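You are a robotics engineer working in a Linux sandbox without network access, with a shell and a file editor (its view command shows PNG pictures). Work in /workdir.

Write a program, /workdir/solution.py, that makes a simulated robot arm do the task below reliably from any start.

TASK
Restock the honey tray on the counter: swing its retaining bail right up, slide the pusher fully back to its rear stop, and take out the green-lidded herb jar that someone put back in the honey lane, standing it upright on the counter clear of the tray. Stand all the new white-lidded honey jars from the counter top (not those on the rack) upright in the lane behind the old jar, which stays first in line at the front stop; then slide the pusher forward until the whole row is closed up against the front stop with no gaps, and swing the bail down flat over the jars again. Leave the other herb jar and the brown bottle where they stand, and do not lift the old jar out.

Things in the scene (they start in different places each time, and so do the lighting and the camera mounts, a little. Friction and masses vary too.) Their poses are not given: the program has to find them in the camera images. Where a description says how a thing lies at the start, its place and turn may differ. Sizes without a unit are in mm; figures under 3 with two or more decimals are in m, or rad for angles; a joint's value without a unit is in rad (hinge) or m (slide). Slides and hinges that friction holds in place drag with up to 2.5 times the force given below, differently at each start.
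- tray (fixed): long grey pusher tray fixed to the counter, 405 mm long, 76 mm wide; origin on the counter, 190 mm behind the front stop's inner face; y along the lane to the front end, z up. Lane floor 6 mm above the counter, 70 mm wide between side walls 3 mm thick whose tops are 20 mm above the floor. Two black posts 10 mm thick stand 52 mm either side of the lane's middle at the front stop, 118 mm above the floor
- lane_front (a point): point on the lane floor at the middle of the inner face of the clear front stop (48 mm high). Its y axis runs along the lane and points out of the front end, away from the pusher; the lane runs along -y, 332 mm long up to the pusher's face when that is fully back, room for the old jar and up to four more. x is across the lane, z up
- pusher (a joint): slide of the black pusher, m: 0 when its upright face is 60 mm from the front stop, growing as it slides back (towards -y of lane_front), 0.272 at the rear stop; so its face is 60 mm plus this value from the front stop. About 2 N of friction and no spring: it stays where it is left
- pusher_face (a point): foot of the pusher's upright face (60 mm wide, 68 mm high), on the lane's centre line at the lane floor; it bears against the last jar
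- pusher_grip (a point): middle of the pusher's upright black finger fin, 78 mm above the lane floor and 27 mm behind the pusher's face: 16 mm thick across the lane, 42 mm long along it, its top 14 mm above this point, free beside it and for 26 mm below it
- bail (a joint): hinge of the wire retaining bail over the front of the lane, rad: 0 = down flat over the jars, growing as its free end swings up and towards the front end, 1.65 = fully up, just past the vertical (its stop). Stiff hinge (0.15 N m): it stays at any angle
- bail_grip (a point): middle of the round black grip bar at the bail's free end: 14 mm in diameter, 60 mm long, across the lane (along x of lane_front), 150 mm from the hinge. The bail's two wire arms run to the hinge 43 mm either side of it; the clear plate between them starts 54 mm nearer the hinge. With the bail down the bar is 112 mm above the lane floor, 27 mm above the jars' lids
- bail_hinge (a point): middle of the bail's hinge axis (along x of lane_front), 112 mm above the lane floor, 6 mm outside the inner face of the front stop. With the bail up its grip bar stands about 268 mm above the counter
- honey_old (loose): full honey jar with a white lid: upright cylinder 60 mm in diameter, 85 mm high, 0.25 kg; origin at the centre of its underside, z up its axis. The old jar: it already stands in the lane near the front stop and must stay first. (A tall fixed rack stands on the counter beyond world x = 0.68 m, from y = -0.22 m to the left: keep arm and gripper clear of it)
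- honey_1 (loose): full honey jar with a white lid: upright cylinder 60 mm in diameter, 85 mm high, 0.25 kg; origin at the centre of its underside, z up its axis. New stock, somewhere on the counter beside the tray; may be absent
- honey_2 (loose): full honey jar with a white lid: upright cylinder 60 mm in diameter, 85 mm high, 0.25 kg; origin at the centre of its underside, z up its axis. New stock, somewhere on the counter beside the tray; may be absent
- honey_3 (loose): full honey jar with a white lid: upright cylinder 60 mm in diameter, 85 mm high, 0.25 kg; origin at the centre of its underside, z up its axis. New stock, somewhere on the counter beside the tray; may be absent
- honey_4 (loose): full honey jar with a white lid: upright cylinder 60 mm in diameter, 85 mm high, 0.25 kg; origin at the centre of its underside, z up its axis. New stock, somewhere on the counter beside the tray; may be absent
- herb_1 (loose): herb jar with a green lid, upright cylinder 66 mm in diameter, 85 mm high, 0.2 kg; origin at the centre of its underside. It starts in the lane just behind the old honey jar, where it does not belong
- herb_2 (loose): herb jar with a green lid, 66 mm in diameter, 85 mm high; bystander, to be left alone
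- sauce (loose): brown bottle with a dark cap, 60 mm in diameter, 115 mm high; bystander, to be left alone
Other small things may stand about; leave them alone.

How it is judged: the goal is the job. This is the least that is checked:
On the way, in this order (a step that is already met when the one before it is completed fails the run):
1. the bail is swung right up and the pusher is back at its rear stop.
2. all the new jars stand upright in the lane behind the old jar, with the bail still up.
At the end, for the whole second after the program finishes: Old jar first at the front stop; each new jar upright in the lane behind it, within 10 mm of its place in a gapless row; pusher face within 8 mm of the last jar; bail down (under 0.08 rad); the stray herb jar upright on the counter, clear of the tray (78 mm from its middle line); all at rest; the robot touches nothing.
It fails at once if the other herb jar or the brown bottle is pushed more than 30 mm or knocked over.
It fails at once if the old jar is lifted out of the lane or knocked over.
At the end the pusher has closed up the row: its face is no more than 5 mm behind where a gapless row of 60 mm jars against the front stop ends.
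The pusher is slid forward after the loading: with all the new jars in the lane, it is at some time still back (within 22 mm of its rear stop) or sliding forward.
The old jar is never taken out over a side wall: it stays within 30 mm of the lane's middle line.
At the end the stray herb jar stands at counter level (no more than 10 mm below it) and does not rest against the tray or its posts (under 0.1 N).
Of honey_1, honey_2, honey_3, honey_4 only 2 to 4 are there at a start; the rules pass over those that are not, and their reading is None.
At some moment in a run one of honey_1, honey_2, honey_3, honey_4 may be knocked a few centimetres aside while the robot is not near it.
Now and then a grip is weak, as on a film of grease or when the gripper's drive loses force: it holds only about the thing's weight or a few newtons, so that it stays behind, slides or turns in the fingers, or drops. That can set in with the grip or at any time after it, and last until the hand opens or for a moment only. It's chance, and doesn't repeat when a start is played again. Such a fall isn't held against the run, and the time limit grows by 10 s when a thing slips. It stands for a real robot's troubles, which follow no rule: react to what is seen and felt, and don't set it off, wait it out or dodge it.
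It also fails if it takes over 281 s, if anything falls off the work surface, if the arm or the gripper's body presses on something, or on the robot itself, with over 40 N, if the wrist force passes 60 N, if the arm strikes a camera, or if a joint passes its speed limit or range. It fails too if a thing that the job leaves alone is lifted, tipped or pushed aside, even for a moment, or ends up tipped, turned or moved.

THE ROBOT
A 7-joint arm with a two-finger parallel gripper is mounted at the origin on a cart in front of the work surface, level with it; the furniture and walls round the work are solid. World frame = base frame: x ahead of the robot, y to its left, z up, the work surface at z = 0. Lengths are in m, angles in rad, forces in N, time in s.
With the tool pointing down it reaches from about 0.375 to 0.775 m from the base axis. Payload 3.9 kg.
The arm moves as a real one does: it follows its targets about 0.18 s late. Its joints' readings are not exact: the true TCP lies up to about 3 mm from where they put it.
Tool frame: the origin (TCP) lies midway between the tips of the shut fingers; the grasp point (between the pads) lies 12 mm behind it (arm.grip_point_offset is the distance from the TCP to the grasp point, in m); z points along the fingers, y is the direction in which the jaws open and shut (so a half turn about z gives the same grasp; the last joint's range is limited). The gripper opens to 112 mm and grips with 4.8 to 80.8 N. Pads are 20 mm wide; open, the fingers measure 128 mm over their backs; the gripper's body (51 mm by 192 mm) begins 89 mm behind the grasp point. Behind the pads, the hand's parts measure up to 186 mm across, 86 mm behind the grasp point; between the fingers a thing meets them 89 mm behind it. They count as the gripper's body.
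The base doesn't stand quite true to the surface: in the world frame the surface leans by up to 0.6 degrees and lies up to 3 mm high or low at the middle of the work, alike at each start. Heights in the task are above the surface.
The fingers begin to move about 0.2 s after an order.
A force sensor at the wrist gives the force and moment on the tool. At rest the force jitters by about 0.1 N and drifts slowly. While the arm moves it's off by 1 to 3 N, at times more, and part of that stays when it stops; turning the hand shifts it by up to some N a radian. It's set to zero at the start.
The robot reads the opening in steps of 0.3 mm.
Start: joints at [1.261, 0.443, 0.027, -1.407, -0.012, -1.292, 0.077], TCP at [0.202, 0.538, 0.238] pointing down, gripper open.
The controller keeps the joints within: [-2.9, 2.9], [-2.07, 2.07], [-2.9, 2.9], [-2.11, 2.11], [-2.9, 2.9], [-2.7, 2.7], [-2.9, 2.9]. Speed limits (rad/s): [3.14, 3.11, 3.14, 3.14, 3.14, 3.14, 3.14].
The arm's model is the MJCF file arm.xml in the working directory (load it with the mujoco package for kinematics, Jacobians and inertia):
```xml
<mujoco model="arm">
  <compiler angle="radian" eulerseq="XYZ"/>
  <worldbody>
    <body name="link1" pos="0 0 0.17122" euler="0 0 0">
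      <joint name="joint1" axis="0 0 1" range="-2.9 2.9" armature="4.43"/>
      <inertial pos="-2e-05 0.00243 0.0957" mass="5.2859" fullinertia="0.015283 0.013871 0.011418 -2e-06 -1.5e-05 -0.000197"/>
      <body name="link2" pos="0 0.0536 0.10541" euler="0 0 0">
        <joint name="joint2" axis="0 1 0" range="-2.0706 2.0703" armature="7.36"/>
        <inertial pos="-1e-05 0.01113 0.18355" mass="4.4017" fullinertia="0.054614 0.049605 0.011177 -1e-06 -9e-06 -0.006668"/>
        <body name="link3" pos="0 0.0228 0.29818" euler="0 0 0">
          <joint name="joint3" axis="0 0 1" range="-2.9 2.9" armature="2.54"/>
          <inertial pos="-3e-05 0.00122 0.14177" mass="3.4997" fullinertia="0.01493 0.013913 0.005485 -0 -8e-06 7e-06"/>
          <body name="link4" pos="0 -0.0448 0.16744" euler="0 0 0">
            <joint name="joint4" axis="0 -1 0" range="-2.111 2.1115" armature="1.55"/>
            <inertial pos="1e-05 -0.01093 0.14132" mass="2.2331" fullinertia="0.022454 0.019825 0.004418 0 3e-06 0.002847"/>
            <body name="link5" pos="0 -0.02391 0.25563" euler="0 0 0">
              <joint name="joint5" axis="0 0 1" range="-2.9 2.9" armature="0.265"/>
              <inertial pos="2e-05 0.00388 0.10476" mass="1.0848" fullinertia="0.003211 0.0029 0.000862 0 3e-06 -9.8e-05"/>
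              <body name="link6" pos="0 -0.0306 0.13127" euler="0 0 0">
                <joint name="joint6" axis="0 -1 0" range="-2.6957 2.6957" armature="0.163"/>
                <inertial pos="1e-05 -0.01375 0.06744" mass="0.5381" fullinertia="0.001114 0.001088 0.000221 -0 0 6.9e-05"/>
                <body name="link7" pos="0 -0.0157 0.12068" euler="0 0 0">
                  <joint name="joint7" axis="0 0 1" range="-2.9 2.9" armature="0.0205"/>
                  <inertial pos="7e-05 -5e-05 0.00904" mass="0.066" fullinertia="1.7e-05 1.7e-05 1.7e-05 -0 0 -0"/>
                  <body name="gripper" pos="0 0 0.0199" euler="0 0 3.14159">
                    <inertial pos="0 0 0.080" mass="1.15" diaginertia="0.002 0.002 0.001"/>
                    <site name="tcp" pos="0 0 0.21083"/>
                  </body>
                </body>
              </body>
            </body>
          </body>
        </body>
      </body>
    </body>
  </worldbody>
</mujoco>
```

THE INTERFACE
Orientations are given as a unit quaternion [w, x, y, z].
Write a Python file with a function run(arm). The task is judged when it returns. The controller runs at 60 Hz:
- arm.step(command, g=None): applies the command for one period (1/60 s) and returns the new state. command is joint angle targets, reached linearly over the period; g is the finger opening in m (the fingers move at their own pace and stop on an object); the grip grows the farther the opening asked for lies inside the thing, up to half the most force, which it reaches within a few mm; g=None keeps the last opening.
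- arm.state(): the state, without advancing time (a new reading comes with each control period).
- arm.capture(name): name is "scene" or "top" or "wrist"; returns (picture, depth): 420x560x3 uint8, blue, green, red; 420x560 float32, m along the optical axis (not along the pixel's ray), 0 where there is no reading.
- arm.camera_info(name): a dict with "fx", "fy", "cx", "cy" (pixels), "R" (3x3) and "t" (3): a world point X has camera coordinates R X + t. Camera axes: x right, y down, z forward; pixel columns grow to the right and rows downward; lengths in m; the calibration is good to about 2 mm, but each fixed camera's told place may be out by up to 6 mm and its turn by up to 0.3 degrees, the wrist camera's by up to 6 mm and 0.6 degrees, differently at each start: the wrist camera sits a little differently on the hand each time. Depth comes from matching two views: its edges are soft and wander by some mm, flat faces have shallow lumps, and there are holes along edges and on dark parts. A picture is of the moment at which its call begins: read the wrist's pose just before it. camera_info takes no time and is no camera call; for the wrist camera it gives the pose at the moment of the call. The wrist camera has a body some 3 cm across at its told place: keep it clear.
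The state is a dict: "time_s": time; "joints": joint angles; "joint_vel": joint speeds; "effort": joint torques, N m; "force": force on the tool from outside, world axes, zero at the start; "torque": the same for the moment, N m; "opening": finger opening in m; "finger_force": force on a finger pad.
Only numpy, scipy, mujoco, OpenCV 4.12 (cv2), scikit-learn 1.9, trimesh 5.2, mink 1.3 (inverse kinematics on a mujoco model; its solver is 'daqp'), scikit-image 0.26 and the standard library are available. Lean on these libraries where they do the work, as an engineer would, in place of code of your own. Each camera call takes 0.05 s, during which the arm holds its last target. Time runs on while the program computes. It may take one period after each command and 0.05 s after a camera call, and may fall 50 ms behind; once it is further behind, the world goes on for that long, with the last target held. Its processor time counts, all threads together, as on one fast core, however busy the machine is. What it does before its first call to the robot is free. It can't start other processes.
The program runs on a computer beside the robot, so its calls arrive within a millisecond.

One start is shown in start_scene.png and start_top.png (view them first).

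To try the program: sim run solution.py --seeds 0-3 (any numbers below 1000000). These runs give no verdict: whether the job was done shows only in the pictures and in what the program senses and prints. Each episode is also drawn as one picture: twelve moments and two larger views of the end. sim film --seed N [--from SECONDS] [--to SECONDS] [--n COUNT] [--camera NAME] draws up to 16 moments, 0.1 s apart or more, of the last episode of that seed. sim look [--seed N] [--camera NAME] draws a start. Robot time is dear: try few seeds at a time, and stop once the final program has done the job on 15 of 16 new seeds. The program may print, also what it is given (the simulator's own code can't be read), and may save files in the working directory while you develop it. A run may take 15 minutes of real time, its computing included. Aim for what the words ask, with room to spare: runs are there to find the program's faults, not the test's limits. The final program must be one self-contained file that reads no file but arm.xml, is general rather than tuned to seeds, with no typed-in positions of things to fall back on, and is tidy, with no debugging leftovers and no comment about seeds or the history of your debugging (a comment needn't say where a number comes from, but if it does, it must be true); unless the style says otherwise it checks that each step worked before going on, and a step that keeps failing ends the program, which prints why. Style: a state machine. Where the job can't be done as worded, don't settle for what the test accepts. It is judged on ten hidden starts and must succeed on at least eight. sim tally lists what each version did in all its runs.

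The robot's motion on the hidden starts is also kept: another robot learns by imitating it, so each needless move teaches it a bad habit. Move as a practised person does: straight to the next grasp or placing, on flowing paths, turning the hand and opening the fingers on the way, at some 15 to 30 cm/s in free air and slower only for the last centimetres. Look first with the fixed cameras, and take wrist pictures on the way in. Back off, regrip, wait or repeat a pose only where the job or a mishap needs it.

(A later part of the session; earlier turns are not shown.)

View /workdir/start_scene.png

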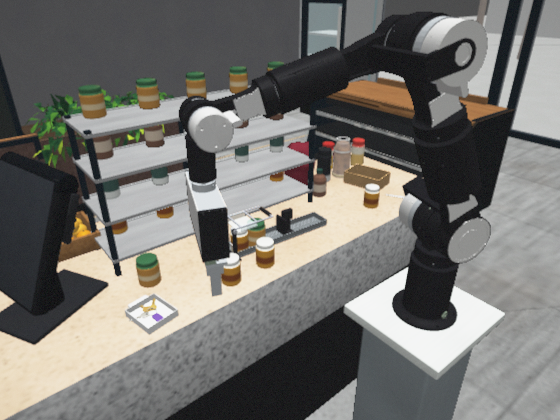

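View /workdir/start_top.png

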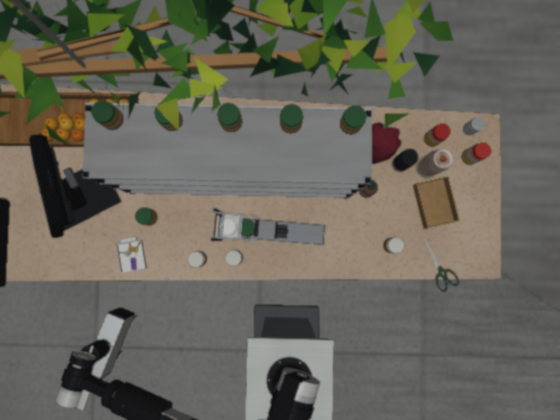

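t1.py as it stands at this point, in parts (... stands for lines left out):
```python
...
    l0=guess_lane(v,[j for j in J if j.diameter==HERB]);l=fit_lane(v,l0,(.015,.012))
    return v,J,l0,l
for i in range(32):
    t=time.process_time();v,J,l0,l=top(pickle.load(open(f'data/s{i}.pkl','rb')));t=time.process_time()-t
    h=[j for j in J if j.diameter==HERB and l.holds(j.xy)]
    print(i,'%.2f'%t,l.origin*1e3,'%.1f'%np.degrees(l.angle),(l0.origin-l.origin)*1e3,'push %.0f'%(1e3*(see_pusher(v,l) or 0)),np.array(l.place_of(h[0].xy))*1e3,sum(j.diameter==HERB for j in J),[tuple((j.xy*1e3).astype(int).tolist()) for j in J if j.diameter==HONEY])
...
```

```bash
cd /workdir; python3 - <<'E'
s=open('part1.py').read()
s=s.replace("0.038, 0.393","0.038, 0.395")
a=s.index("PAD_OUTLINES = ");b=s.index("class Failure")
s=s[:a]+'''PAD_OUTLINES = np.array([
    [[9.9, -56.0, -2.4], [9.9, -58.4, -2.4], [10.2, -57.7, -55.8],
     [-8.8, -57.7, -55.8], [-8.8, -56.0, -55.8], [-8.5, -56.0, -2.4]],
    [[9.9, 56.0, -4.2], [9.9, 59.4, -4.2], [10.2, 59.1, -55.8],
     [-8.8, 59.1, -55.8], [-8.8, 56.0, -55.8], [-8.5, 56.0, -4.2]]]) / 1000
BODY_EDGE = (0.02635, -0.1181)

# How the job is done.
WORK_LOW, WORK_HIGH = (0.30, -0.62), (0.78, 0.70)          # the part of the counter that is searched
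CRUISE, CREEP = 0.28, 0.011                                # m/s: in free air, and feeling for a stop
MARGIN = 0.02                                              # wanted clearance in free air
JAR_GRIP_UP = 0.050                                        # grasp point above a jar's base
JAR_SPARE, NARROW = 0.026, 0.038                           # opening beyond a jar; for the bar and fin
MAX_MISHAPS = 5                                            # for each step


class Mishap(Exception):
    """A step went wrong; look at the scene again and carry on from what is seen."""


'''+s[b:]
s=s.replace("        lane.dbg = (fit.fun, np.c_[across, back, out_across, out_back][clear])\n","").replace("        return fit.x\n","")
s=s.replace("def find_standing(view, low, high, cell):","def find_standing(view, low, high, cell, least_fill=0.6):").replace("fill.max() > 0.55","fill.max() > least_fill")
s+='''

def see_clutter(view, lane, jars):
    """Everything else that stands on the counter, as thin columns (x, y, top)."""
    kernel = np.ones((3, 3), np.uint8)
    steady = cv2.dilate(view.height, kernel) - cv2.erode(view.height, kernel) < 0.06
    chosen = steady & (cv2.medianBlur(view.height, 3) > 0.02) & (view.height < 0.45)
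    xy, up = view.points[chosen][:, :2], view.height[chosen]
    across, back = lane.place_of(xy)
    keep = (np.all((xy > (0.345, WORK_LOW[1])) & (xy < WORK_HIGH), axis=1)
            & ~((xy[:, 0] > RACK_X - 0.025) & (xy[:, 1] > RACK_Y - 0.015))
            & ~((np.abs(across) < 0.08) & (back > -0.04) & (back < TRAY_END + 0.02)))
    for jar in jars:
        keep &= np.linalg.norm(xy - jar.xy, axis=1) > jar.diameter / 2 + 0.02
    cells, index, counts = np.unique(np.round(xy[keep] / 0.012), axis=0, return_inverse=True,
                                     return_counts=True)
    tops = np.zeros(len(cells))
    np.maximum.at(tops, index.ravel(), up[keep])
    return np.c_[cells * 0.012, tops][counts >= 3]


def see_room(view):
    """Plan positions on the counter, and the radius of bare counter around each."""
    cell = 0.005
    grid = plan_grid(WORK_LOW, WORK_HIGH, cell)
    points = view.counter.above(grid, 0.0)
    bare = ((np.abs(view.sample(cv2.medianBlur(view.height, 5), points)) < 0.014)
            & (view.sample(view.warm, points) > -0.04) & (view.sample(view.bright, points) > 0.65))
    room = ndimage.distance_transform_edt(ndimage.median_filter(np.pad(bare, 1), 3))[1:-1, 1:-1] * cell
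    return grid[::3, ::3].reshape(-1, 2), room[::3, ::3].ravel()


def see_in_hand(view, tcp, rotation, held):
    """The held jar's lid as (centre, axis) in the tool frame; None if no lid shows between the fingers."""
    lid_colour = view.green > 0.15 if held.jar.diameter == HERB else (view.warm < 0.01) & (view.bright > 0.8)
    points = (view.points[lid_colour & (view.depth > 0.09) & (view.depth < 0.26)] - tcp) @ rotation
    points = points[(np.abs(points[:, 1]) < 0.018) & (np.abs(points[:, 0]) < 0.06)
                    & (points[:, 2] > -0.08) & (points[:, 2] < 0.01)]
    if len(points) < 300:
        return None
    face = points[:, [0, 2]]
    for _ in range(4):
        middle = face.mean(0)
        normal = np.linalg.eigh(np.cov(face.T))[1][:, 0]
        misfit = np.abs((points[:, [0, 2]] - middle) @ normal)
        face = points[misfit < max(2 * np.median(misfit), 0.0008)][:, [0, 2]]
    normal *= -np.sign(normal[1])
    return np.array([middle[0], 0, middle[1]]), np.array([normal[0], 0, normal[1]])


def find_fallen(view, standing, clutter):
    """Jars that lie or lean, found by their amber sides."""
    raised = (view.height > 0.03) & (view.height < 0.115) & (view.bright > 0.2)
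    points = view.points[raised].astype(float)
    warm, green, bright = view.warm[raised], view.green[raised], view.bright[raised]
    keep = (np.all((points[:, :2] > WORK_LOW) & (points[:, :2] < WORK_HIGH), axis=1)
            & ~((points[:, 0] > RACK_X - 0.005) & (points[:, 1] > RACK_Y)))
    for jar in standing:
        keep &= np.linalg.norm(points[:, :2] - jar.xy, axis=1) > jar.diameter / 2 + 0.009
    if len(clutter):
        keep[keep] = cKDTree(clutter[:, :2]).query(points[keep, :2], distance_upper_bound=0.02)[0] > 0.016
    points, amber, is_green = points[keep], warm[keep] > 0.07, green[keep] > 0.15
    is_white = (warm[keep] < 0.005) & (bright[keep] > 0.7) & ~is_green
    pixel_area = np.prod(np.abs(view.centre[2] - 0.06) / view.focal)
    jars = []
    while amber.sum() * pixel_area > 0.001:
        tree = cKDTree(points[amber, :2])
        seeds = tree.data[::max(1, tree.n // 100)]
        counts = tree.query_ball_point(seeds, 0.035, return_length=True)
        if counts.max() * pixel_area < 0.001:
            break
        middle = tree.data[tree.query_ball_point(seeds[counts.argmax()], 0.045)].mean(0)
        near = np.linalg.norm(points[:, :2] - middle, axis=1) < 0.065
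        herb = (near & is_green).sum() * pixel_area > 0.0002
        lid = near & (is_green if herb else is_white)
        if lid.sum() * pixel_area > 0.0001:
            jars.append(fit_fallen(view, points[near & (amber | lid)], points[lid].mean(0),
                                   points[near & amber].mean(0), HERB if herb else HONEY))
        amber &= ~near
    return jars


def fit_fallen(view, points, lid, side, diameter):
    """Fit a cylinder to a fallen jar's points, given the middles of its lid's and its side's points."""
    points = points[::max(1, len(points) // 400)]

    def axis_of(x):
        return np.r_[np.cos(x[3]) * heading(x[2]), np.sin(x[3])]

    def centre_of(x):
        return np.r_[points[:, :2].mean(0) + x[0] * heading(x[2] + np.pi / 2), x[1]]

    def misfit(x):
        return np.r_[np.linalg.norm(np.cross(points - centre_of(x), axis_of(x)), axis=1) - diameter / 2,
                     0.02 * x[3]]

    start = [0, np.percentile(points[:, 2], 90) - diameter / 2, np.arctan2(*(lid - side)[1::-1]), 0]
    x = least_squares(misfit, start, loss="soft_l1", f_scale=0.002, x_scale=(1, 1, 30, 30), max_nfev=15).x
    axis, centre = axis_of(x), centre_of(x)
    centre = centre + axis * np.mean(np.percentile((points - centre) @ axis, (2, 98)))
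    return Jar(centre[:2], diameter, centre[2] - view.counter.z(centre), axis)
'''
s=s.replace("from scipy.spatial.transform","from scipy.spatial import cKDTree\nfrom scipy.spatial.transform")
open('part1.py','w').write(s)
E
cat > part2.py <<'E'


# ------------------------------------------------------------------------------------- planning

@dataclass
class Held:
    """A jar in the hand: its centre and its base-to-lid axis in the tool frame."""
    jar: Jar
    centre: np.ndarray
    axis: np.ndarray

    def lean_for(self, elevation):
        """The hand's lean at which the jar's axis has this elevation, in the plane of the lean."""
        return elevation - np.arctan2(-self.axis[2], self.axis[0])

    def hand_poses(self, centre, yaw, lean):
        """Hand poses that put the jar's centre at `centre`."""
        yaw, lean = np.broadcast_arrays(yaw, lean)
        poses = np.c_[np.broadcast_to(centre, (len(yaw), 3)), yaw, lean]
        poses[:, :3] -= hand_rotation(poses) @ self.centre
        return poses


def hand_spheres(opening, held=None):
    """Spheres (x, y, z, radius) in the tool frame that cover the hand, its camera and what it holds."""
    spheres = [(0.069, 0.006, -0.191, 0.022), (0, 0, -0.25, 0.034), (0, 0, -0.31, 0.034)]
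    for side in (-1, 1):
        pad = side * opening / 2
        spheres += [(x, pad + side * 0.004, z, 0.005) for x in (-0.006, 0.006) for z in (-0.004, -0.03)]
        spheres += [(0, pad + side * 0.006, -0.06, 0.013), (0, pad + side * 0.022, -0.102, 0.018)]
        spheres += [(0, side * y, z, 0.026) for y in (0.014, 0.042, 0.07) for z in (-0.126, -0.185)]
        spheres += [(x, side * 0.096, z, 0.0) for x in (-0.0255, 0.0255) for z in (-0.101, -0.211)]
    if held:
        radius = held.jar.diameter / 2
        rim = heading(np.arange(10) * np.pi / 5).T @ [np.cross(held.axis, (0, 1, 0)), (0, 1, 0)] * radius
        for end in (-1, 1):
            spheres += [(*(held.centre + end * (JAR_HEIGHT / 2 - radius) * held.axis), radius)]
            spheres += [(*(held.centre + end * JAR_HEIGHT / 2 * held.axis + point), 0.0) for point in rim]
    return np.array(spheres)


class Obstacles:
    """Upright prisms on the counter: rows of (x, y, heading, half length, half width, rounding, top z)."""

    def __init__(self, prisms, counter):
        self.prisms, self.counter = np.array(prisms), counter

    def gaps(self, centres, radii):
        """Clearance of each sphere in each of several groups of spheres, up to twice the margin."""
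        x, y, angle, length, width, rounding, top = self.prisms.T

        def gap(points, i):
            dx, dy = points[..., 0] - x[i], points[..., 1] - y[i]
            cos, sin = np.cos(angle[i]), np.sin(angle[i])
            along = np.maximum(np.abs(dx * cos + dy * sin) - length[i], 0)
            aside = np.maximum(np.abs(dy * cos - dx * sin) - width[i], 0)
            side, over = np.hypot(along, aside) - rounding[i], points[..., 2] - top[i]
            return np.where((side > 0) & (over > 0), np.hypot(side, over), np.maximum(side, over))

        middles = centres.mean(1)
        spread = (np.linalg.norm((centres - middles[:, None])[..., :2], axis=-1) + radii).max(1)
        middles[:, 2] = (centres[..., 2] - radii).min(1)
        near = ((gap(middles[:, None], np.arange(len(x))) < spread[:, None] + 2 * MARGIN)
                & (middles[:, 2:] < top + 2 * MARGIN))
        group, prism = np.nonzero(near)
        result = np.minimum(centres[..., 2] - self.counter.z(centres) - radii, 2 * MARGIN)
        if len(group):
            groups, firsts = np.unique(group, return_index=True)
            least = np.minimum.reduceat(gap(centres[group], prism[:, None]) - radii, firsts)
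            result[groups] = np.minimum(result[groups], least)
        return result

    def hand_gaps(self, poses, spheres):
        centres = poses[:, None, :3] + spheres[:, :3] @ hand_rotation(poses).transpose(0, 2, 1)
        return self.gaps(centres, spheres[:, 3])


def within_reach(poses):
    """Whether the wrist is at a workable distance from the shoulder and the last joint in its range."""
    wrist = poses[:, :3] - WRIST_LENGTH * hand_rotation(poses)[:, :, 2] - (0, 0, 0.277)
    span = np.linalg.norm(wrist, axis=1)
    return (span > 0.431) & (span < 0.83) & (np.abs(np.arctan2(wrist[:, 1], wrist[:, 0]) - poses[:, 3]) < 2.6)


def line(start, end):
    return np.linspace(start, end, 2 + int(np.abs(end - start)[:3].max() / 0.001))


def arcs(start, end, arrival, shapes, count):
    """Curves that leave `start` upward and reach `end` against the direction `arrival`.

    A shape is (rise at the start, rise at the end, sideways bulge). The hand turns on the way.
    """
    rise, fall, bulge = (np.asarray(shapes)[:, [i]] for i in range(3))
    chord = (end - start)[:3] * (1, 1, 0)
    aside = bulge * np.array([-chord[1], chord[0], 0]) / (np.linalg.norm(chord) + 1e-9)
    first, last = start[:3] + rise * UP[:3], end[:3] + fall * arrival
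    controls = np.stack(np.broadcast_arrays(start[:3], first, first + 0.22 * chord + aside,
                                            last - 0.22 * chord + aside, last, end[:3]), 1)
    t = np.linspace(0, 1, count)[:, None]
    basis = np.array([1, 5, 10, 10, 5, 1]) * t ** np.arange(6) * (1 - t) ** np.arange(5, -1, -1)
    turn = start[3:] + smoothstep((t - 0.08) / 0.8) * (end - start)[3:]
    return np.concatenate([basis @ controls, np.broadcast_to(turn, (len(controls), count, 2))], -1)


def timed(path, top_speed=CRUISE, creep=0.0, end_speed=0.03):
    """One pose for each control period along a path: quick in the open, slow at the end.

    The last `creep` metres are covered at the speed used for feeling a contact.
    """
    scaled = path * (1, 1, 1, 0.2, 0.3)
    arc = np.r_[0, np.cumsum(np.linalg.norm(np.diff(scaled, axis=0), axis=1))]
    if arc[-1] < 1e-4:
        return path[-1:]
    s = np.linspace(0, arc[-1], 5 + int(arc[-1] / 0.001))
    ds = s[1]
    points = ndimage.gaussian_filter1d(interp1d(arc, path[:, :3], axis=0)(s), 3, axis=0, mode="nearest")
    bend = np.linalg.norm(np.gradient(np.gradient(points, ds, axis=0), ds, axis=0), axis=1)
    to_go = np.maximum(arc[-1] - creep - s, 0)
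    speed = np.minimum(np.sqrt(1.2 / (bend + 1e-6)), top_speed)
    speed = np.minimum(speed, (CREEP if creep else end_speed) + 4 * to_go)
    speed[[0, -1]] = 0
    gain = 2 * 0.8 * s                                     # squared speed gained at 0.8 m/s^2
    squared = np.minimum(np.minimum.accumulate(speed ** 2 - gain) + gain,
                         np.minimum.accumulate((speed ** 2 + gain)[::-1])[::-1] - gain)
    speed = np.sqrt(np.maximum(squared, 0))
    times = np.r_[0, np.cumsum(2 * ds / (speed[1:] + speed[:-1]))]
    progress = np.interp(np.arange(-2 * DT, times[-1] + 5 * DT, DT), times, s)
    progress = ndimage.uniform_filter1d(progress, 7, mode="nearest")
    return interp1d(arc, path, axis=0)(np.clip(progress, 0, arc[-1]))


# --------------------------------------------------------------------------------------- moving

class Robot:
    """The arm, commanded in hand poses."""

    def __init__(self):
        model = mujoco.MjModel.from_xml_path("arm.xml")
        self.kinematics = mink.Configuration(model)
        self.hand_task = mink.FrameTask("tcp", "site", position_cost=1.0, orientation_cost=0.3)
        self.elbow_task = mink.PostureTask(model, cost=[0, 0, 0.02, 0, 0, 0, 0])
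        self.limits = [mink.ConfigurationLimit(model, min_distance_from_limits=0.01)]

    def connect(self, arm):
        self.arm, self.state = arm, arm.state()
        self.joints = self.state["joints"].copy()
        tcp, rotation = self.tool()
        self.pose = np.r_[tcp, np.arctan2(rotation[1, 0], rotation[0, 0]), 0.0]
        self.opening = self.state["opening"]
        self.forces = deque([self.state["force"]], maxlen=30)
        self.ahead = np.zeros((0, 5))

    def tool(self):
        """The TCP and the tool's rotation, as the joints read now."""
        self.kinematics.update(self.state["joints"])
        data = self.kinematics.data
        return data.site_xpos[0].copy(), data.site_xmat[0].reshape(3, 3).copy()

    def solve(self, pose, joints, rounds):
        """Joints for a hand pose, and the error left. Near the rack's right-hand corner the elbow
        swings out, which turns the wrist motor away from the rack."""
        rotation = hand_rotation(pose)
        wrist = pose[:3] - WRIST_LENGTH * rotation[:, 2]
        swivel = 0.8 * smoothstep((wrist[0] - 0.54) / 0.13) * smoothstep(-wrist[1] / 0.22)
        self.elbow_task.set_target(np.array([0, 0, swivel, 0, 0, 0, 0]))
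        self.hand_task.set_target(mink.SE3.from_rotation_and_translation(mink.SO3.from_matrix(rotation),
                                                                         pose[:3]))
        self.kinematics.update(joints)
        for _ in range(rounds):
            change = mink.solve_ik(self.kinematics, [self.hand_task, self.elbow_task], 1.0, "daqp",
                                   damping=1e-5, limits=self.limits)
            self.kinematics.integrate_inplace(np.clip(change, -0.5, 0.5), 1.0)
        return self.kinematics.q.copy(), np.linalg.norm(self.hand_task.compute_error(self.kinematics))

    def arm_gap(self, poses, obstacles):
        """The least clearance of the wrist and forearm over a run of poses; -1 if one is out of reach."""
        bearing = np.arctan2(poses[0, 1], poses[0, 0])
        joints = np.array([bearing, 0.6, 0, -1.5, 0, -1.0, np.clip(bearing - poses[0, 3], -2.8, 2.8)])
        data, centres = self.kinematics.data, []
        for i, pose in enumerate(poses):
            joints, error = self.solve(pose, joints, 4 if i else 9)
            if error > 0.002 or abs(joints[5]) < 0.25:
                return -1.0
            axle = data.xmat[6].reshape(3, 3)[:, 1]
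            centres.append([data.xpos[6] + d * axle for d in (0, 0.04, 0.075)]
                           + [data.xpos[5], (data.xpos[4] + data.xpos[5]) / 2])
        return obstacles.gaps(np.array(centres), np.array([0.037, 0.037, 0.039, 0.048, 0.05])).min()

    def step(self, pose):
        """Go to a pose in one period, or in more if a joint would turn too fast."""
        joints, _ = self.solve(pose, self.joints, 2)
        periods = 1 + int(np.abs(joints - self.joints).max() / (2.4 * DT))
        for target in np.linspace(self.joints, joints, periods + 1)[1:]:
            self.state = self.arm.step(target, self.opening)
            self.forces.append(self.state["force"])
        self.joints, self.pose = joints, np.array(pose)

    def wait(self, seconds, until=lambda: False):
        deadline = self.state["time_s"] + seconds
        while self.state["time_s"] < deadline and not until():
            self.step(self.pose)

    def jolt(self):
        """The wrist force less what it was a quarter to half a second ago."""
        forces = np.array(self.forces)
        return forces[-2:].mean(0) - forces[:15].mean(0)

    def follow(self, poses, watch=lambda: False):
        """Run through timed poses, calling `watch` after each; True if `watch` ended the move."""
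        self.ahead = np.array(poses)
        while len(self.ahead):
            pose, self.ahead = self.ahead[0], self.ahead[1:]
            self.step(pose)
            if watch():
                return True
        return False

    def steer(self, change):
        """Blend a change of the goal into the rest of the move."""
        if len(self.ahead) < 15:
            last = self.ahead[-1] if len(self.ahead) else self.pose
            self.ahead = np.vstack([self.ahead, np.tile(last, (15 - len(self.ahead), 1))])
        count = len(self.ahead)
        self.ahead += smoothstep(np.arange(1, count + 1) / min(count, 24))[:, None] * change

    def brake(self):
        """Come to rest along the rest of the move."""
        path = np.vstack([self.pose, self.ahead, self.pose if not len(self.ahead) else self.ahead[-1]])
        progress = np.minimum(np.cumsum(np.linspace(1, 0, 10)), len(path) - 1)
        self.follow(interp1d(np.arange(len(path)), path, axis=0)(progress))

    def give_way(self):
        """Take the target back to where the hand is, so that it stops pressing."""
        self.step(np.r_[self.tool()[0], self.pose[3:]])


# -------------------------------------------------------------------------------------- the job

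class Restock:
    """The state machine. Each state does one step, checks it, and returns the next state."""

    def __init__(self, arm):
        self.robot = Robot()
        self.robot.connect(arm)
        self.arm = arm
        self.top_shift = np.zeros(3)                       # puts the top camera in step with the arm
        self.top_counter = self.counter_colour = None
        self.lane_is_exact = False
        self.bail, self.face = 0.0, None                   # bail angle; pusher face behind the front stop
        self.row_closed = False
        self.held = None
        self.lift = 0.0                                    # straight rise that frees the fingers

    def run(self):
        state, mishaps = self.survey, Counter()
        while state:
            try:
                state = state()
            except Mishap as mishap:
                print(f"{self.robot.state['time_s']:.1f} s, {state.__name__}: {mishap}")
                mishaps[state.__name__] += 1
                if mishaps[state.__name__] > MAX_MISHAPS:
                    raise Failure(f"{state.__name__} keeps failing: {mishap}") from None
                state = self.recover

    # ---- pictures

    def top_view(self):
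        info = self.arm.camera_info("top")
        rotation = np.array(info["R"]).T
        return View(*self.arm.capture("top"), info, rotation, self.top_shift - rotation @ info["t"],
                    self.top_counter)

    def wrist_view(self):
        self.robot.state = self.arm.state()
        tcp, rotation = self.robot.tool()
        camera_rotation, camera_centre = self.wrist_camera
        view = View(*self.arm.capture("wrist"), self.arm.camera_info("wrist"), rotation @ camera_rotation,
                    tcp + rotation @ camera_centre, self.lane.counter if self.lane_is_exact else None,
                    self.counter_colour)
        self.counter_colour = view.counter_colour
        return view

    def in_wrist_view(self, point, radius, nearer_than):
        """Whether the wrist camera now sees a thing of this radius whole, and from near enough."""
        tcp, rotation = self.robot.tool()
        x, y, z = (point - tcp) @ rotation - self.wrist_camera[1]
        return (np.linalg.norm(point - tcp) < nearer_than and x - radius > -0.46 * z
                and x + radius < 0.3 * z and abs(y) < 0.03 + max(0.0, x + 0.069) / 2)

    def track_jars(self):
        """Take a top picture and note any jar that has been moved."""
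        seen = find_standing(self.top_view(), WORK_LOW, WORK_HIGH, 0.004, least_fill=0.85)
        for sighting in seen:
            kin = [jar for jar in self.jars if jar.diameter == sighting.diameter and jar.upright]
            if not kin or min(distance(jar.xy, sighting.xy) for jar in kin) < 0.01:
                continue
            lost = [jar for jar in kin if min(distance(jar.xy, other.xy) for other in seen) >= 0.01]
            jar = min(lost, key=lambda jar: distance(jar.xy, sighting.xy), default=None)
            if jar and distance(jar.xy, sighting.xy) < 0.09:
                jar.xy = sighting.xy

    # ---- what is where

    def row(self):
        """The upright honey jars in the lane, front first."""
        return sorted((jar for jar in self.jars
                       if jar.diameter == HONEY and jar.upright and self.lane.holds(jar.xy)), key=self.back_of)

    def back_of(self, jar):
        return self.lane.place_of(jar.xy)[1]

    def last_place(self, index):
        """The farthest back that the row's jar of this index may stand and leave room for the rest."""
        return FACE_REAR - 0.016 - HONEY / 2 - (HONEY + 0.003) * (self.new_count - index)

    def obstacles(self, without=None, with_bail=True):
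        lane = self.lane

        def block(first, last, half_width, top):
            x, y, z = lane.point(0.0, (first + last) / 2, top)
            return x, y, lane.angle, abs(last - first) / 2, half_width, 0, z

        prisms = [(RACK_X + 0.5, RACK_Y + 0.75, 0, 0.5, 0.75, 0, 0.56),
                  block(-0.01, TRAY_END, TRAY_HALF, WALL_TOP), block(-0.012, 0, 0.06, HINGE_UP + 0.007)]
        if without != "pusher":
            prisms += [block(self.face, self.face + 0.008, 0.03, FLOOR + 0.068),
                       block(self.face + 0.006, self.face + 0.048, FIN_THICK / 2, FIN_TOP)]
        if with_bail:
            for reach in np.linspace(0.2, 1, 5) * BAIL_LENGTH:
                back = HINGE_BACK + reach * np.cos(self.bail)
                prisms.append(block(back - BAR_RADIUS - 0.02 * max(np.cos(self.bail), 0), back + BAR_RADIUS,
                                    0.046, HINGE_UP + reach * np.sin(self.bail) + BAR_RADIUS))
        for jar in self.jars:
            if jar is not without:
                radius, level = jar.diameter / 2, np.hypot(*jar.axis[:2])
                top = lane.counter.z(jar.xy) + jar.height + JAR_HEIGHT / 2 * abs(jar.axis[2]) + radius * level
                shape = (0, 0, radius) if jar.upright else (JAR_HEIGHT / 2, radius, 0)
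                prisms.append((*jar.xy, np.arctan2(jar.axis[1], jar.axis[0]), *shape, top))
        prisms += [(x, y, 0, 0, 0, 0.008, top + 0.005) for x, y, top in self.clutter]
        return Obstacles(prisms, lane.counter)

    # ---- choosing poses and paths

    def best_pose(self, poses, costs, spheres, obstacles):
        """The cheapest pose that the arm can take with room around it; None if there is none."""
        def crowding(gap):
            return np.where(gap < 0.002, np.inf, 6 * np.maximum(1 - gap / MARGIN, 0) ** 2)

        usable = within_reach(poses)
        if not usable.any():
            return None
        poses = poses[usable]
        costs = costs[usable] + crowding(obstacles.hand_gaps(poses, spheres).min(1))
        best, least = None, np.inf
        for i in np.argsort(costs)[:40]:
            if costs[i] >= least:
                break
            cost = costs[i] + crowding(self.robot.arm_gap(poses[i:i + 1], obstacles))
            if cost < least:
                best, least = poses[i], cost
        return best

    def route(self, door, goal, opening):
        """The shortest clear path that rises free, arcs over to `door` and goes straight on to `goal`."""
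        robot, obstacles = self.robot, self.obstacles()
        start = robot.pose + self.lift * UP
        spheres = hand_spheres(max(opening, robot.opening), self.held)
        arrival = (door - goal)[:3] / np.linalg.norm((door - goal)[:3])
        span = distance(start, door)
        least_rise = min(0.035, 0.25 * span)
        rises = np.r_[least_rise, 0.07, 0.11, 0.16, 0.22, 0.29, 0.37]
        bulges = (0, 0.06, -0.06, 0.12, -0.12, 0.19, -0.19, 0.27, -0.27) if span > 0.06 else (0,)
        shapes = np.array(list(itertools.product(rises if self.lift else np.r_[0, rises], rises, bulges)))
        curves = arcs(start, door, arrival, shapes, 36)
        lengths = np.linalg.norm(np.diff(curves[..., :3], axis=1), axis=-1).sum(1)
        end_gaps = obstacles.hand_gaps(np.array([start, door]), spheres)
        best, best_shortfall = None, np.inf
        for i in np.argsort(lengths):
            curve = curves[i, 1:-1]
            if not within_reach(curve[1:-1]).all():
                continue
            wanted = MARGIN
            for end, gaps in zip((start, door), end_gaps):
                away = np.linalg.norm(curve[:, :3] - end[:3], axis=1, keepdims=True)
                wanted = np.minimum(wanted, gaps - 0.002 + 0.08 * away)
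            shortfall = (wanted - obstacles.hand_gaps(curve, spheres)).max()
            if shortfall < best_shortfall and robot.arm_gap(curve[::3], obstacles) > 0:
                best, best_shortfall = i, shortfall
                if shortfall <= 0:
                    break
        if best_shortfall > MARGIN / 2:
            raise Mishap("no clear path")
        return np.vstack([line(robot.pose, start), arcs(start, door, arrival, shapes[[best]], 200)[0],
                          line(door, goal)])

    def travel(self, door, goal, opening, watch=lambda: False, creep=0.0):
        """Move through free air, setting the fingers on the way; True if `watch` ended the move."""
        robot = self.robot
        free_at = robot.pose[2] + self.lift
        poses = timed(self.route(door, goal, opening), creep=creep)
        self.lift = 0.0

        def guard():
            if not self.held and robot.pose[2] >= free_at - 0.001:
                robot.opening = opening
            if watch():
                return True
            if np.linalg.norm(robot.jolt()) > 14:
                robot.give_way()
                raise Mishap("bumped into something")
            return False

        return robot.follow(poses, guard)

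    def approach(self, goal, depth, opening, ready, look):
        """Travel to a grasp, coming in along the fingers, and correct it from one wrist picture.

        `look(view)` returns the change of the goal, or None if the move must be planned afresh.
        """
        robot, looked = self.robot, []
        door = goal - np.r_[depth * hand_rotation(goal)[:, 2], 0, 0]

        def watch():
            if looked:
                return False
            if not ready():
                if np.linalg.norm((robot.pose - goal)[:3]) > 0.7 * depth:
                    return False
                rest = robot.ahead
                robot.brake()
                robot.wait(0.2)
                robot.ahead = timed(line(robot.pose, rest[-1]))
            looked.append(look(self.wrist_view()))
            if looked[0] is None:
                robot.brake()
                return True
            robot.steer(looked[0])
            return False

        return not self.travel(door, goal, opening, watch)

    # ---- the fingers

    def grip(self, thickness, squeeze, meanwhile=lambda: None):
        """Close on something of known thickness, and check that it is there."""
        robot = self.robot
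        robot.opening = thickness - squeeze
        robot.wait(0.05)
        meanwhile()
        robot.wait(1.0, lambda: robot.state["opening"] < thickness + 0.006)
        self.rest_force = np.array(robot.forces)[-5:].mean(0)
        robot.wait(0.3, lambda: robot.state["finger_force"] > 8)
        self.empty_below = thickness - squeeze + 0.0007
        self.lift = 0.03
        if not self.empty_below < robot.state["opening"] < thickness + 0.004:
            raise Mishap("the fingers did not close on it")

    def check_grip(self):
        if self.robot.state["opening"] < self.empty_below:
            self.robot.brake()
            raise Mishap("it slipped out of the fingers")

    def let_go(self, opening, meanwhile=lambda: None):
        robot = self.robot
        loose = min(robot.state["opening"] + 0.003, opening - 0.001)
        robot.opening, self.held, self.lift = opening, None, 0.03
        robot.wait(0.02)
        meanwhile()
        robot.wait(0.6, lambda: robot.state["opening"] > loose)

    def drag(self, poses, stop_force):
        """Move a gripped part along its guide, yielding sideways; True if it met a stop."""
        robot = self.robot
        tangents = np.gradient(poses[:, :3], axis=0)
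        tangents /= np.linalg.norm(tangents, axis=1, keepdims=True) + 1e-12

        def watch():
            self.check_grip()
            tangent = tangents[max(len(poses) - len(robot.ahead) - 11, 2)]
            force = np.array(robot.forces)[-3:].mean(0) - self.rest_force
            sideways = force - (force @ tangent) * tangent
            size = np.linalg.norm(sideways)
            robot.ahead[:, :3] += sideways / (size + 1e-9) * max(size - 2, 0) * 0.0004 * DT
            if size > 35:
                robot.give_way()
                raise Mishap("it binds")
            return -force @ tangent > stop_force

        stopped = robot.follow(poses, watch) or robot.follow(np.tile(robot.pose, (10, 1)), watch)
        if stopped:
            robot.give_way()
        return stopped

    # ---- states: looking and deciding

    def survey(self):
        """Find the tray and the jars from above, and calibrate the wrist camera on the open fingers."""
        tcp, rotation = self.robot.tool()
        info = self.arm.camera_info("wrist")
        told = np.array(info["R"]).T
        self.wrist_camera = calibrate_wrist(self.arm.capture("wrist")[0], info, rotation.T @ told,
                                            rotation.T @ (-told @ info["t"] - tcp))
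        view = self.top_view()
        self.top_counter = view.counter
        jars = [jar for jar in find_standing(view, WORK_LOW, WORK_HIGH, 0.004)
                if jar.xy[0] < RACK_X or jar.xy[1] < RACK_Y]
        lane = fit_lane(view, guess_lane(view, [jar for jar in jars if jar.diameter == HERB]), (0.015, 0.012))
        if lane is None:
            raise Mishap("cannot make out the tray's outline")
        self.lane = lane = Lane(lane.origin, lane.angle, Plane(np.zeros(2), 0.0))
        self.face = see_pusher(view, lane)
        self.stray = next((jar for jar in jars if jar.diameter == HERB and lane.holds(jar.xy)), None)
        if self.face is None or self.stray is None:
            raise Mishap("cannot make out the pusher and the stray jar")
        self.jars = [jar for jar in jars if abs(lane.place_of(jar.xy)[0]) > 0.05
                     or not 0 < self.back_of(jar) < TRAY_END]
        self.new_count = sum(jar.diameter == HONEY for jar in self.jars)
        self.bystanders = [jar for jar in self.jars if jar.diameter == HERB]
        old = Jar(lane.point(0.0, self.back_of(self.stray) - (HONEY + HERB) / 2, 0.0)[:2], HONEY)
        self.jars += [old, self.stray]
        for jar in self.jars:
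            jar.height = JAR_HEIGHT / 2 + FLOOR * lane.holds(jar.xy)
        self.clutter = see_clutter(view, lane, self.jars)
        self.spots, self.room = see_room(view)
        return self.decide

    def decide(self):
        """Pick the next step from what is known of the scene."""
        row = self.row()
        fallen = [jar for jar in self.jars if not jar.upright]
        across, _ = self.lane.place_of(self.stray.xy)
        to_move = fallen or ([self.stray] if abs(across) < 0.085 else [])
        if not to_move and len(row) <= self.new_count:
            to_move = ([jar for i, jar in enumerate(row) if i and self.back_of(jar) > self.last_place(i) + 0.008][:1]
                       or [jar for jar in self.jars if jar.diameter == HONEY and jar not in row])
        if to_move:
            self.row_closed = False
            if self.bail < BAIL_UP - 0.06:
                return self.raise_bail
            if self.face < FACE_REAR - 0.004:
                return self.pull_pusher
            self.target = min(to_move, key=lambda jar: distance(jar.xy, self.robot.pose))
            return self.pick
        if not self.row_closed:
            return self.close_row
        return self.lower_bail if self.bail > 0.04 else self.inspect

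    # ---- states: the bail

    def take_bar(self):
        """Grip the bail's bar, the jaws along the lane."""
        robot = self.robot
        yaw, leans = self.lane.angle - np.pi / 2, np.array([0, 0.1, 0.2, 0.3])
        obstacles, spheres = self.obstacles(with_bail=False), hand_spheres(NARROW)[[0]]
        for lean in leans:
            sweep = np.array([grasp_pose(self.lane.bar(angle), yaw, lean) for angle in (0, 0.8, BAIL_UP)])
            if obstacles.hand_gaps(sweep, spheres).min() > MARGIN:
                break
        goal = grasp_pose(self.lane.bar(self.bail), yaw, lean)

        def look(view):
            if not self.lane_is_exact:
                self.fix_lane(view)
            angle = see_bail(view, self.lane)
            if angle is not None and abs(angle - self.bail) > 0.04:
                self.bail = float(np.clip(angle, 0, BAIL_UP))
            change = grasp_pose(self.lane.bar(self.bail), self.lane.angle - np.pi / 2, lean) - goal
            return change if np.linalg.norm(change[:3]) < 0.022 else None

        if not self.approach(goal, 0.06, NARROW, lambda: self.in_wrist_view(goal[:3], 0.04, 0.15), look):
            return False
        self.grip(2 * BAR_RADIUS, 0.002)
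        return True

    def fix_lane(self, view):
        """Replace the top camera's lane by the wrist camera's, and shift all else seen from above."""
        lane = fit_lane(view, self.lane, (0.02, 0.006))
        if lane is None:
            self.robot.brake()
            raise Mishap("cannot make out the tray from the wrist")
        shift = (lane.point(0.0, 0.2, 0.0) - self.lane.point(0.0, 0.2, 0.0))[:2]
        for jar in self.jars:
            jar.xy = jar.xy + shift
        self.top_shift[:2] += shift
        self.clutter[:, :2] += shift
        self.spots += shift
        self.lane, self.lane_is_exact = lane, True
        self.face = see_pusher(view, lane) or self.face

    def swing_bail(self, angle):
        if not self.take_bar():
            return self.decide
        robot, lane, start = self.robot, self.lane, self.bail
        overshoot = 0.012 * np.sign(angle - start)
        bars = lane.bar(np.linspace(start, angle + overshoot, 200))
        path = robot.pose + np.c_[bars - bars[0], np.zeros((len(bars), 2))]
        try:
            self.drag(timed(path, 0.17, end_speed=0.015), 14)
        finally:
            tcp, rotation = robot.tool()
            bar = tcp - GRIP_DEPTH * rotation[:, 2]
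            self.bail = float(np.clip(np.arctan2(bar[2] - lane.counter.z(bar) - HINGE_UP,
                                                 lane.place_of(bar)[1] - HINGE_BACK), 0, BAIL_UP))
        if abs(self.bail - angle) > 0.04:
            raise Mishap("the bail stopped short")
        self.bail = angle
        self.let_go(NARROW)
        return self.decide

    def raise_bail(self):
        return self.swing_bail(BAIL_UP)

    def lower_bail(self):
        return self.swing_bail(0.0)

    # ---- states: the pusher

    def slide_pusher(self, face, slow_for, top_speed, stop_force):
        """Slide the pusher by its fin until it meets a stop, which is expected with its face at `face`."""
        robot, lane = self.robot, self.lane
        yaw = lane.angle if robot.pose[3] > lane.angle - 1.3 else lane.angle - np.pi
        goal = grasp_pose(lane.fin(self.face), yaw)
        self.travel(goal + 0.04 * UP, goal, NARROW)
        self.grip(FIN_THICK, 0.003)
        beyond = 0.012
        end = grasp_pose(lane.fin(face + beyond * np.sign(face - self.face)), yaw)
        try:
            stopped = self.drag(timed(line(robot.pose, end), top_speed, creep=beyond + slow_for), stop_force)
        finally:
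            self.face = min(lane.place_of(robot.tool()[0])[1] - FIN_BEHIND_FACE, FACE_REAR)
        travel_left = (face - self.face) * np.sign(face - lane.place_of(goal)[1] + FIN_BEHIND_FACE)
        if not stopped or travel_left > 0.004:
            raise Mishap("the pusher stopped short" if stopped else "felt no stop for the pusher")
        self.face = face
        self.let_go(NARROW, self.track_jars)

    def pull_pusher(self):
        self.slide_pusher(FACE_REAR, 0.003, 0.17, 10)
        return self.decide

    def close_row(self):
        row = self.row()
        self.slide_pusher(HONEY * len(row), 0.004, 0.11, 22)
        for i, jar in enumerate(row):
            jar.xy = self.lane.point(0.0, HONEY * (i + 0.5), 0.0)[:2]
        self.row_closed = True
        return self.decide

    # ---- states: the jars

    def turns(self, centre):
        """Hand headings in steps of ten degrees that include those square to the lane."""
        first = self.lane.angle + np.pi * np.round((centre - self.lane.angle) / np.pi)
        return first + np.radians(np.arange(-270, 271, 10))

    def off_square(self, yaw):
        return np.abs((yaw - self.lane.angle + np.pi / 2) % np.pi - np.pi / 2)

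    def grasp_point(self, jar):
        point = self.lane.counter.above(jar.xy, jar.height)
        return point + (JAR_GRIP_UP - JAR_HEIGHT / 2) * jar.axis if jar.upright else point

    def choose_grasp(self, jar):
        robot, point = self.robot, self.grasp_point(jar)
        options = []                                       # pose, cost
        if jar.upright:
            for yaw, lean in itertools.product(self.turns(0), (0, 0.25, -0.25)):
                cost = abs(yaw - robot.pose[3]) + self.off_square(yaw) + 8 * abs(lean)
                options.append((yaw, lean, 0.0, cost))
        else:
            # The wrist leans towards the lid, so that a quarter turn of the hand stands the jar up.
            lid, slope = np.arctan2(jar.axis[1], jar.axis[0]), np.arcsin(jar.axis[2])
            for half_turns, (lean, cost), higher in itertools.product(
                    range(-2, 3), ((0.8, 0), (0.6, 1), (0.3, 9), (0.0, 8), (-0.3, 10)), (0, 0.005, 0.01)):
                yaw = lid + half_turns * np.pi
                options.append((yaw, (lean - slope if lean > 0.5 else lean) * (1 if half_turns % 2 else -1),
                                higher, cost + 300 * higher + 0.3 * abs(yaw - robot.pose[3])))
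        yaw, lean, higher, costs = np.array(options).T
        poses = np.c_[point + higher[:, None] * UP[:3], yaw, lean]
        poses[:, :3] += GRIP_DEPTH * hand_rotation(poses)[:, :, 2]
        goal = self.best_pose(poses, costs, hand_spheres(jar.diameter + JAR_SPARE), self.obstacles(jar))
        if goal is None:
            raise Failure(f"no room to grasp the jar at {jar.xy.round(2)}")
        return goal

    def pick(self):
        """Grip the target jar."""
        robot, jar = self.robot, self.target
        goal, planned = self.choose_grasp(jar), self.grasp_point(jar)
        planned_axis = jar.axis

        def look(view):
            seen = find_standing(view, jar.xy - 0.13, jar.xy + 0.13, 0.002)
            if not jar.upright:
                seen = find_fallen(view, seen + [j for j in self.jars if j.upright], self.clutter)
            others = [other for other in self.jars if other is not jar]
            seen = [s for s in seen if s.diameter == jar.diameter and distance(s.xy, jar.xy) < 0.09
                    and all(distance(s.xy, other.xy) > 0.025 for other in others)]
            if not seen:
                robot.brake()
                raise Mishap("the jar is not where it was")
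            found = min(seen, key=lambda s: distance(s.xy, jar.xy))
            if found.upright:
                refine_lid(view, found)
            jar.xy, jar.height, jar.axis = found.xy, found.height, found.axis
            turn = 0.0 if jar.upright else np.angle(complex(*jar.axis[:2]) / complex(*planned_axis[:2]))
            change = np.r_[self.grasp_point(jar) - planned, turn, 0]
            return change if np.linalg.norm(change[:3]) < 0.012 and abs(turn) < 0.15 else None

        top = self.lane.counter.above(jar.xy, jar.height + JAR_HEIGHT / 2 * jar.axis[2])
        if not self.approach(goal, 0.085, jar.diameter + JAR_SPARE,
                             lambda: self.in_wrist_view(top, 0.036 if jar.upright else 0.05, 0.14), look):
            return self.pick
        self.grip(jar.diameter, 0.003, self.track_jars)
        rotation = hand_rotation(robot.pose)
        centre = (self.lane.counter.above(jar.xy, jar.height) - robot.pose[:3]) @ rotation
        axis = jar.axis @ rotation * (1, 0, 1)
        self.held = Held(jar, centre * (1, 0, 1), axis / np.linalg.norm(axis))
        self.jars.remove(jar)
        self.lift = 0.035 if self.lane.holds(jar.xy) or not jar.upright else 0.015
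        return self.carry

    def carry(self):
        """Send the held jar to the lane, or to the counter if it is the stray or held askew."""
        straight = abs(self.held.lean_for(np.pi / 2)) < 0.3
        return self.load if straight and self.held.jar is not self.stray else self.set_aside

    def load(self):
        """Stand the held jar in the lane behind the row."""
        robot, lane, held = self.robot, self.lane, self.held
        row = self.row()
        row = row[:1] + [jar for i, jar in enumerate(row) if i and self.back_of(jar) < self.last_place(i) + 0.009]
        ahead = self.back_of(row[-1])
        back = min(ahead + HONEY + 0.005, self.last_place(len(row)))
        yaws = self.turns(0)
        yaws = yaws[self.off_square(yaws) < 0.75]
        poses = held.hand_poses(lane.point(0.0, back, FLOOR + JAR_HEIGHT / 2), yaws, held.lean_for(np.pi / 2))
        goal = self.best_pose(poses, np.abs(yaws - robot.pose[3]) + 2.5 * self.off_square(yaws),
                              hand_spheres(HONEY + JAR_SPARE), self.obstacles())
        if goal is None:
            return self.set_aside
        entry = min(ahead + HONEY + 0.012, (ahead + self.face) / 2 + HONEY / 4)
        door = goal + np.r_[lane.point(0.0, entry, 0.036) - lane.point(0.0, back, 0.0), 0, 0]
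        if not self.set_down(door, goal, FLOOR + JAR_HEIGHT / 2):
            return self.carry
        for i, jar in enumerate(reversed(row), 1):
            jar.xy = lane.point(0.0, min(self.back_of(jar), back - i * HONEY), 0.0)[:2]
        self.let_go(HONEY + JAR_SPARE, self.track_jars)
        return self.decide

    def set_aside(self):
        """Stand the held jar on a free spot of the counter. One that is held across the fingers is
        laid down along the counter instead, where a leaning hand can take it."""
        robot, lane, held = self.robot, self.lane, self.held
        radius, lean, height = held.jar.diameter / 2, held.lean_for(np.pi / 2), JAR_HEIGHT / 2
        yaws = self.turns(0)[::2] if abs(lean) > 0.3 else self.turns(0)
        if abs(lean) > 1.05:
            lean, height = held.lean_for(0.0 if held.axis[0] > 0 else np.pi), radius
            lean, yaws = (lean + np.pi) % (2 * np.pi) - np.pi, np.array([-np.pi / 2, np.pi / 2])
        spots = self.spots
        across, _ = lane.place_of(spots)
        room = self.room
        for jar in self.jars:
            room = np.minimum(room, np.linalg.norm(spots - jar.xy, axis=1) - 0.035)
        costs = (5 * np.linalg.norm(spots - robot.pose[:2], axis=1) + 60 * np.maximum(0.07 - room, 0)
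                 + 30 * np.maximum(0.115 - np.abs(across), 0))
        for jar in self.jars:
            if jar.diameter == HONEY and not lane.holds(jar.xy):
                way = np.linspace(jar.xy, lane.point(0.0, 0.19, 0.0)[:2], 12)
                costs += 10 * np.maximum(0.11 - cKDTree(way).query(spots)[0], 0)
        usable = (room > (0.045 if height > radius else 0.058)) & (np.abs(across) > 0.094)
        chosen = [i for i in np.argsort(costs) if usable[i]]
        chosen = chosen[:30] + chosen[30::max(1, len(chosen) // 25)]
        yaws = yaws[np.abs(yaws) < 3.2]
        goal = None
        if chosen:
            centres = lane.counter.above(np.repeat(spots[chosen], len(yaws), 0), height)
            all_yaws = np.tile(yaws, len(chosen))
            goal = self.best_pose(held.hand_poses(centres, all_yaws, lean),
                                  np.repeat(costs[chosen], len(yaws)) + 0.7 * np.abs(all_yaws - robot.pose[3]),
                                  hand_spheres(held.jar.diameter + JAR_SPARE), self.obstacles())
        if goal is None:
            raise Failure("no free spot on the counter")
        if not self.set_down(goal + 0.025 * UP, goal, height):
            return self.carry
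        self.let_go(held.jar.diameter + JAR_SPARE, self.track_jars)
        return self.decide

    def set_down(self, door, goal, height):
        """Carry the jar to `goal` and feel it touch down; False if it shifted in the fingers on the way."""
        robot, held = self.robot, self.held
        origin, shifted = robot.pose.copy(), []
        checks = [lambda: np.linalg.norm((robot.pose - door)[:3]) < 0.035]
        if distance(origin, door) > 0.16:
            checks.insert(0, lambda: np.linalg.norm(robot.tool()[0] - origin[:3]) > 0.035)

        def watch():
            self.check_grip()
            if checks and checks[0]():
                checks.pop(0)
                if self.jar_shifted():
                    shifted.append(True)
                    robot.brake()
                    return True
            return not checks and robot.pose[2] < door[2] - 0.003 and robot.jolt()[2] > 4.5

        below = goal - 0.006 * UP
        touched = self.travel(door, below, robot.opening, watch, creep=0.008)
        if shifted:
            return False
        touched = touched or robot.follow(np.tile(robot.pose, (10, 1)), watch)
        if touched:
            robot.give_way()
        if robot.pose[2] - goal[2] > 0.005:
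            if not self.jar_shifted():
                raise Mishap("the jar landed on something")
            self.lift = 0.012
            return False
        rotation, jar = hand_rotation(robot.pose), held.jar
        jar.xy, jar.height = (robot.pose[:3] + rotation @ held.centre)[:2], height
        jar.axis = UP[:3] if (rotation @ held.axis)[2] > 0.9 else rotation @ held.axis
        self.jars.append(jar)
        return True

    def jar_shifted(self):
        """Look at the held jar's lid; if the jar has slid or turned in the fingers, note how it sits now."""
        held = self.held
        if held.axis[2] > -0.85:
            return False
        view = self.wrist_view()
        lid = see_in_hand(view, *self.robot.tool(), held)
        if lid is None:
            return False
        point, axis = lid
        centre = held.centre + axis * ((point - held.centre) @ axis - JAR_HEIGHT / 2)
        if np.linalg.norm(centre - held.centre) < 0.003 and np.linalg.norm(axis - held.axis) < 0.07:
            return False
        print(f"{self.robot.state['time_s']:.1f} s: the jar has shifted in the fingers")
        held.centre, held.axis = centre, axis
        return True

    # ---- states: checking and recovering

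    def inspect(self):
        """Lift the hand clear and check the finished tray from above."""
        robot, lane = self.robot, self.lane
        rise = max(0.19 - robot.pose[2], 0.03)
        robot.follow(timed(line(robot.pose, robot.pose + rise * UP), end_speed=0.1))
        self.lift = 0.0
        robot.wait(0.15)
        view = self.wrist_view()
        bail, face = see_bail(view, lane), see_pusher(view, lane)
        self.bail = self.bail if bail is None else max(bail, 0.0)
        self.face = face or self.face
        self.row_closed = abs(self.face - HONEY * (self.new_count + 1)) < 0.004
        if self.bail > 0.04 or not self.row_closed:
            raise Mishap(f"bail at {self.bail:.2f} rad, pusher face at {self.face:.3f} m")
        print(f"done: bail at {self.bail:.3f} rad, pusher face at {self.face:.4f} m, {self.new_count} new jars")
        return None

    def recover(self):
        """Get the hand clear and find out where everything is now."""
        if self.top_counter is None or not hasattr(self, "spots"):
            return self.survey
        robot = self.robot
        if self.held and robot.state["opening"] > self.empty_below:
            robot.follow(timed(line(robot.pose, robot.pose + 0.025 * UP)))
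            return self.set_aside
        lost = self.held.jar if self.held else None
        gripping = robot.opening < robot.state["opening"] or lost
        self.let_go(max(robot.opening + (JAR_SPARE if gripping else 0), NARROW))
        lookout = np.r_[robot.pose[:2], max(robot.pose[2] + 0.05, 0.19), robot.pose[3:]]
        robot.follow(timed(line(robot.pose, lookout), end_speed=0.1))
        self.lift = 0.0
        if not self.lane_is_exact:
            return self.decide
        side = np.sign(robot.pose[1])
        for bearing in (None, -0.55 * side, 0.55 * side):
            if bearing is not None:
                lookout = np.r_[0.5 * heading(bearing), 0.22, np.clip(robot.pose[3], bearing - 2.4, bearing + 2.4), 0]
                self.travel(lookout + 0.005 * UP, lookout, robot.opening)
            robot.wait(0.3)
            if self.take_stock(lost):
                return self.decide
        raise Failure("a jar has gone missing")

    def take_stock(self, lost):
        """Rebuild the scene from a wrist and a top picture; False if a jar is not accounted for."""
        wrist, top, lane = self.wrist_view(), self.top_view(), self.lane
        bail, face = see_bail(wrist, lane), see_pusher(wrist, lane)
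        self.bail = self.bail if bail is None else float(np.clip(bail, 0, BAIL_UP))
        self.face = face or self.face
        found = []

        def add(jars):
            for jar in jars:
                on_rack = jar.xy[0] > RACK_X and jar.xy[1] > RACK_Y
                if not on_rack and all(distance(jar.xy, other.xy) > 0.045 for other in found):
                    found.append(jar)

        def hidden(jar):
            centre = top.counter.above(jar.xy + 0.022 * heading(np.arange(6.0)).T, JAR_HEIGHT)
            height = top.sample(top.height, centre)
            return ((height > 0.112) | (height < -0.1)).sum() >= 2

        here = self.robot.pose[:2]
        add(find_standing(wrist, here - 0.25, here + 0.25, 0.003, least_fill=0.8))
        add(find_standing(top, WORK_LOW, WORK_HIGH, 0.004, least_fill=0.7))
        standing = found + [jar for jar in self.jars if jar.upright and hidden(jar)]
        add(find_fallen(top, standing, self.clutter))
        add(find_fallen(wrist, standing, self.clutter))
        add(self.bystanders + self.row()[:1])
        herbs = [jar for jar in found if jar.diameter == HERB
                 and all(distance(jar.xy, other.xy) > 0.03 for other in self.bystanders)]
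        for jar in self.jars:
            wanted = (not herbs if jar is self.stray
                      else sum(other.diameter == HONEY for other in found) <= self.new_count)
            if wanted and hidden(jar):
                add([jar])
                herbs += [jar] if jar is self.stray else []
        if len(herbs) != 1 or sum(jar.diameter == HONEY for jar in found) != self.new_count + 1:
            return False
        self.jars, self.stray = found, herbs[0]
        return True


def run(arm):
    try:
        Restock(arm).run()
    except Failure as failure:
        print(f"stopped: {failure}")
E
sed -i 's/^from dataclasses/from collections import Counter, deque\nfrom dataclasses/; s/^from scipy.optimize/from scipy.interpolate import interp1d\nfrom scipy.optimize/' part1.py
cat part1.py part2.py > solution.py; rm part1.py part2.py
cat > t2.py <<'E'
# offline: plan the whole job on saved start pictures with an ideal arm, no wrist corrections
import solution as S,numpy as np,pickle,sys,time,cv2
from solution import *
np.set_printoptions(precision=3,suppress=True,linewidth=190)
class Fake:
    def __init__(s,d): s.d=d;s.s=dict(d['state']);s.Q=[]
    def state(s): return s.s
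    def step(s,q,g=None): s.s=dict(s.s,joints=q.copy(),time_s=s.s['time_s']+DT,opening=g);s.Q.append(q);return s.s
    def capture(s,n): return s.d[n][0]
    def camera_info(s,n): return s.d[n][1]
class T(Restock):
    def track_jars(s): pass
    def jar_shifted(s): return False
    def check_grip(s): pass
    def grip(s,*a): s.lift=.03;s.robot.opening=a[0]
    def approach(s,goal,depth,opening,ready,look):
        s.travel(goal-np.r_[depth*hand_rotation(goal)[:,2],0,0],goal,opening);return True
    def drag(s,poses,f):
        s.robot.follow(poses);g=s.obstacles('pusher',False).hand_gaps(poses[::10],hand_spheres(.016)[[0,1,2,9,10,11,12,13,14,15,16,17,18,25,26,27,28,29,30,31,32,33,34]]).min();s.mg.append(g);return True
    def inspect(s): return None
    def route(s,door,goal,o):
        t=time.process_time();p=Restock.route(s,door,goal,o);t=time.process_time()-t
        L=np.linalg.norm(np.diff(p[:,:3],axis=0),axis=1).sum();s.paths.append((p,s.held is not None))
        s.info.append('%s%.2f/%.2f z%.2f y%d%s%s'%('*' if s.held else '',L,distance(p[0],p[-1]),p[:,2].max(),np.degrees(goal[3]-s.lane.angle).round(),' lean%.2f'%goal[4] if abs(goal[4])>.01 else '',' T%.2f'%t if t>.1 else ''));return p
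ims=[]
for i in eval(sys.argv[1]):
    a=Fake(pickle.load(open(f'data/s{i}.pkl','rb')));r=T(a);r.info=[];r.paths=[];r.mg=[]
    r.survey();P0=r.obstacles().prisms
    try:r.survey=r.decide;r.run()
    except Failure as e:print('FAIL',e)
    Q=np.array(a.Q);print(i,'t%.0f'%a.s['time_s'],'v%.1f'%(np.abs(np.diff(Q,axis=0)).max()*60),'gap%.3f'%min(r.mg),'herb',r.stray.xy,'%.3f'%r.lane.place_of(r.stray.xy)[0],' | '.join(r.info))
    im=np.full((270,790,3),255,'uint8');px=lambda p:(int((.68-p[1])*600),int((.77-p[0])*600))
    for p in r.spots[r.room>.045]: cv2.circle(im,px(p),1,(200,255,200),-1)
    for x,y,an,l,w,ro,top in P0:
        if ro:cv2.circle(im,px((x,y)),int(ro*600),(0,0,0))
        else:cv2.polylines(im,[np.array([px(np.array([x,y])+a*l*heading(an)+b*w*heading(an+np.pi/2)) for a,b in((1,1),(1,-1),(-1,-1),(-1,1))])],True,(0,0,0))
    cv2.circle(im,px(r.stray.xy),20,(0,160,0),2);cv2.putText(im,str(i),(5,260),0,.7,(0,0,0))
    for p,h in r.paths: cv2.polylines(im,[np.array([px(q) for q in p])],False,(0,0,255) if h else (255,100,0))
    ims.append(im)
ims=ims[:12]
if len(ims)%2==0:cv2.imwrite('a.png',np.vstack([np.hstack(ims[i:i+2]) for i in range(0,len(ims),2)]))
E
python3 t2.py "[0,2,3,9,13,17,22,25,16,24,30,14]"
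```

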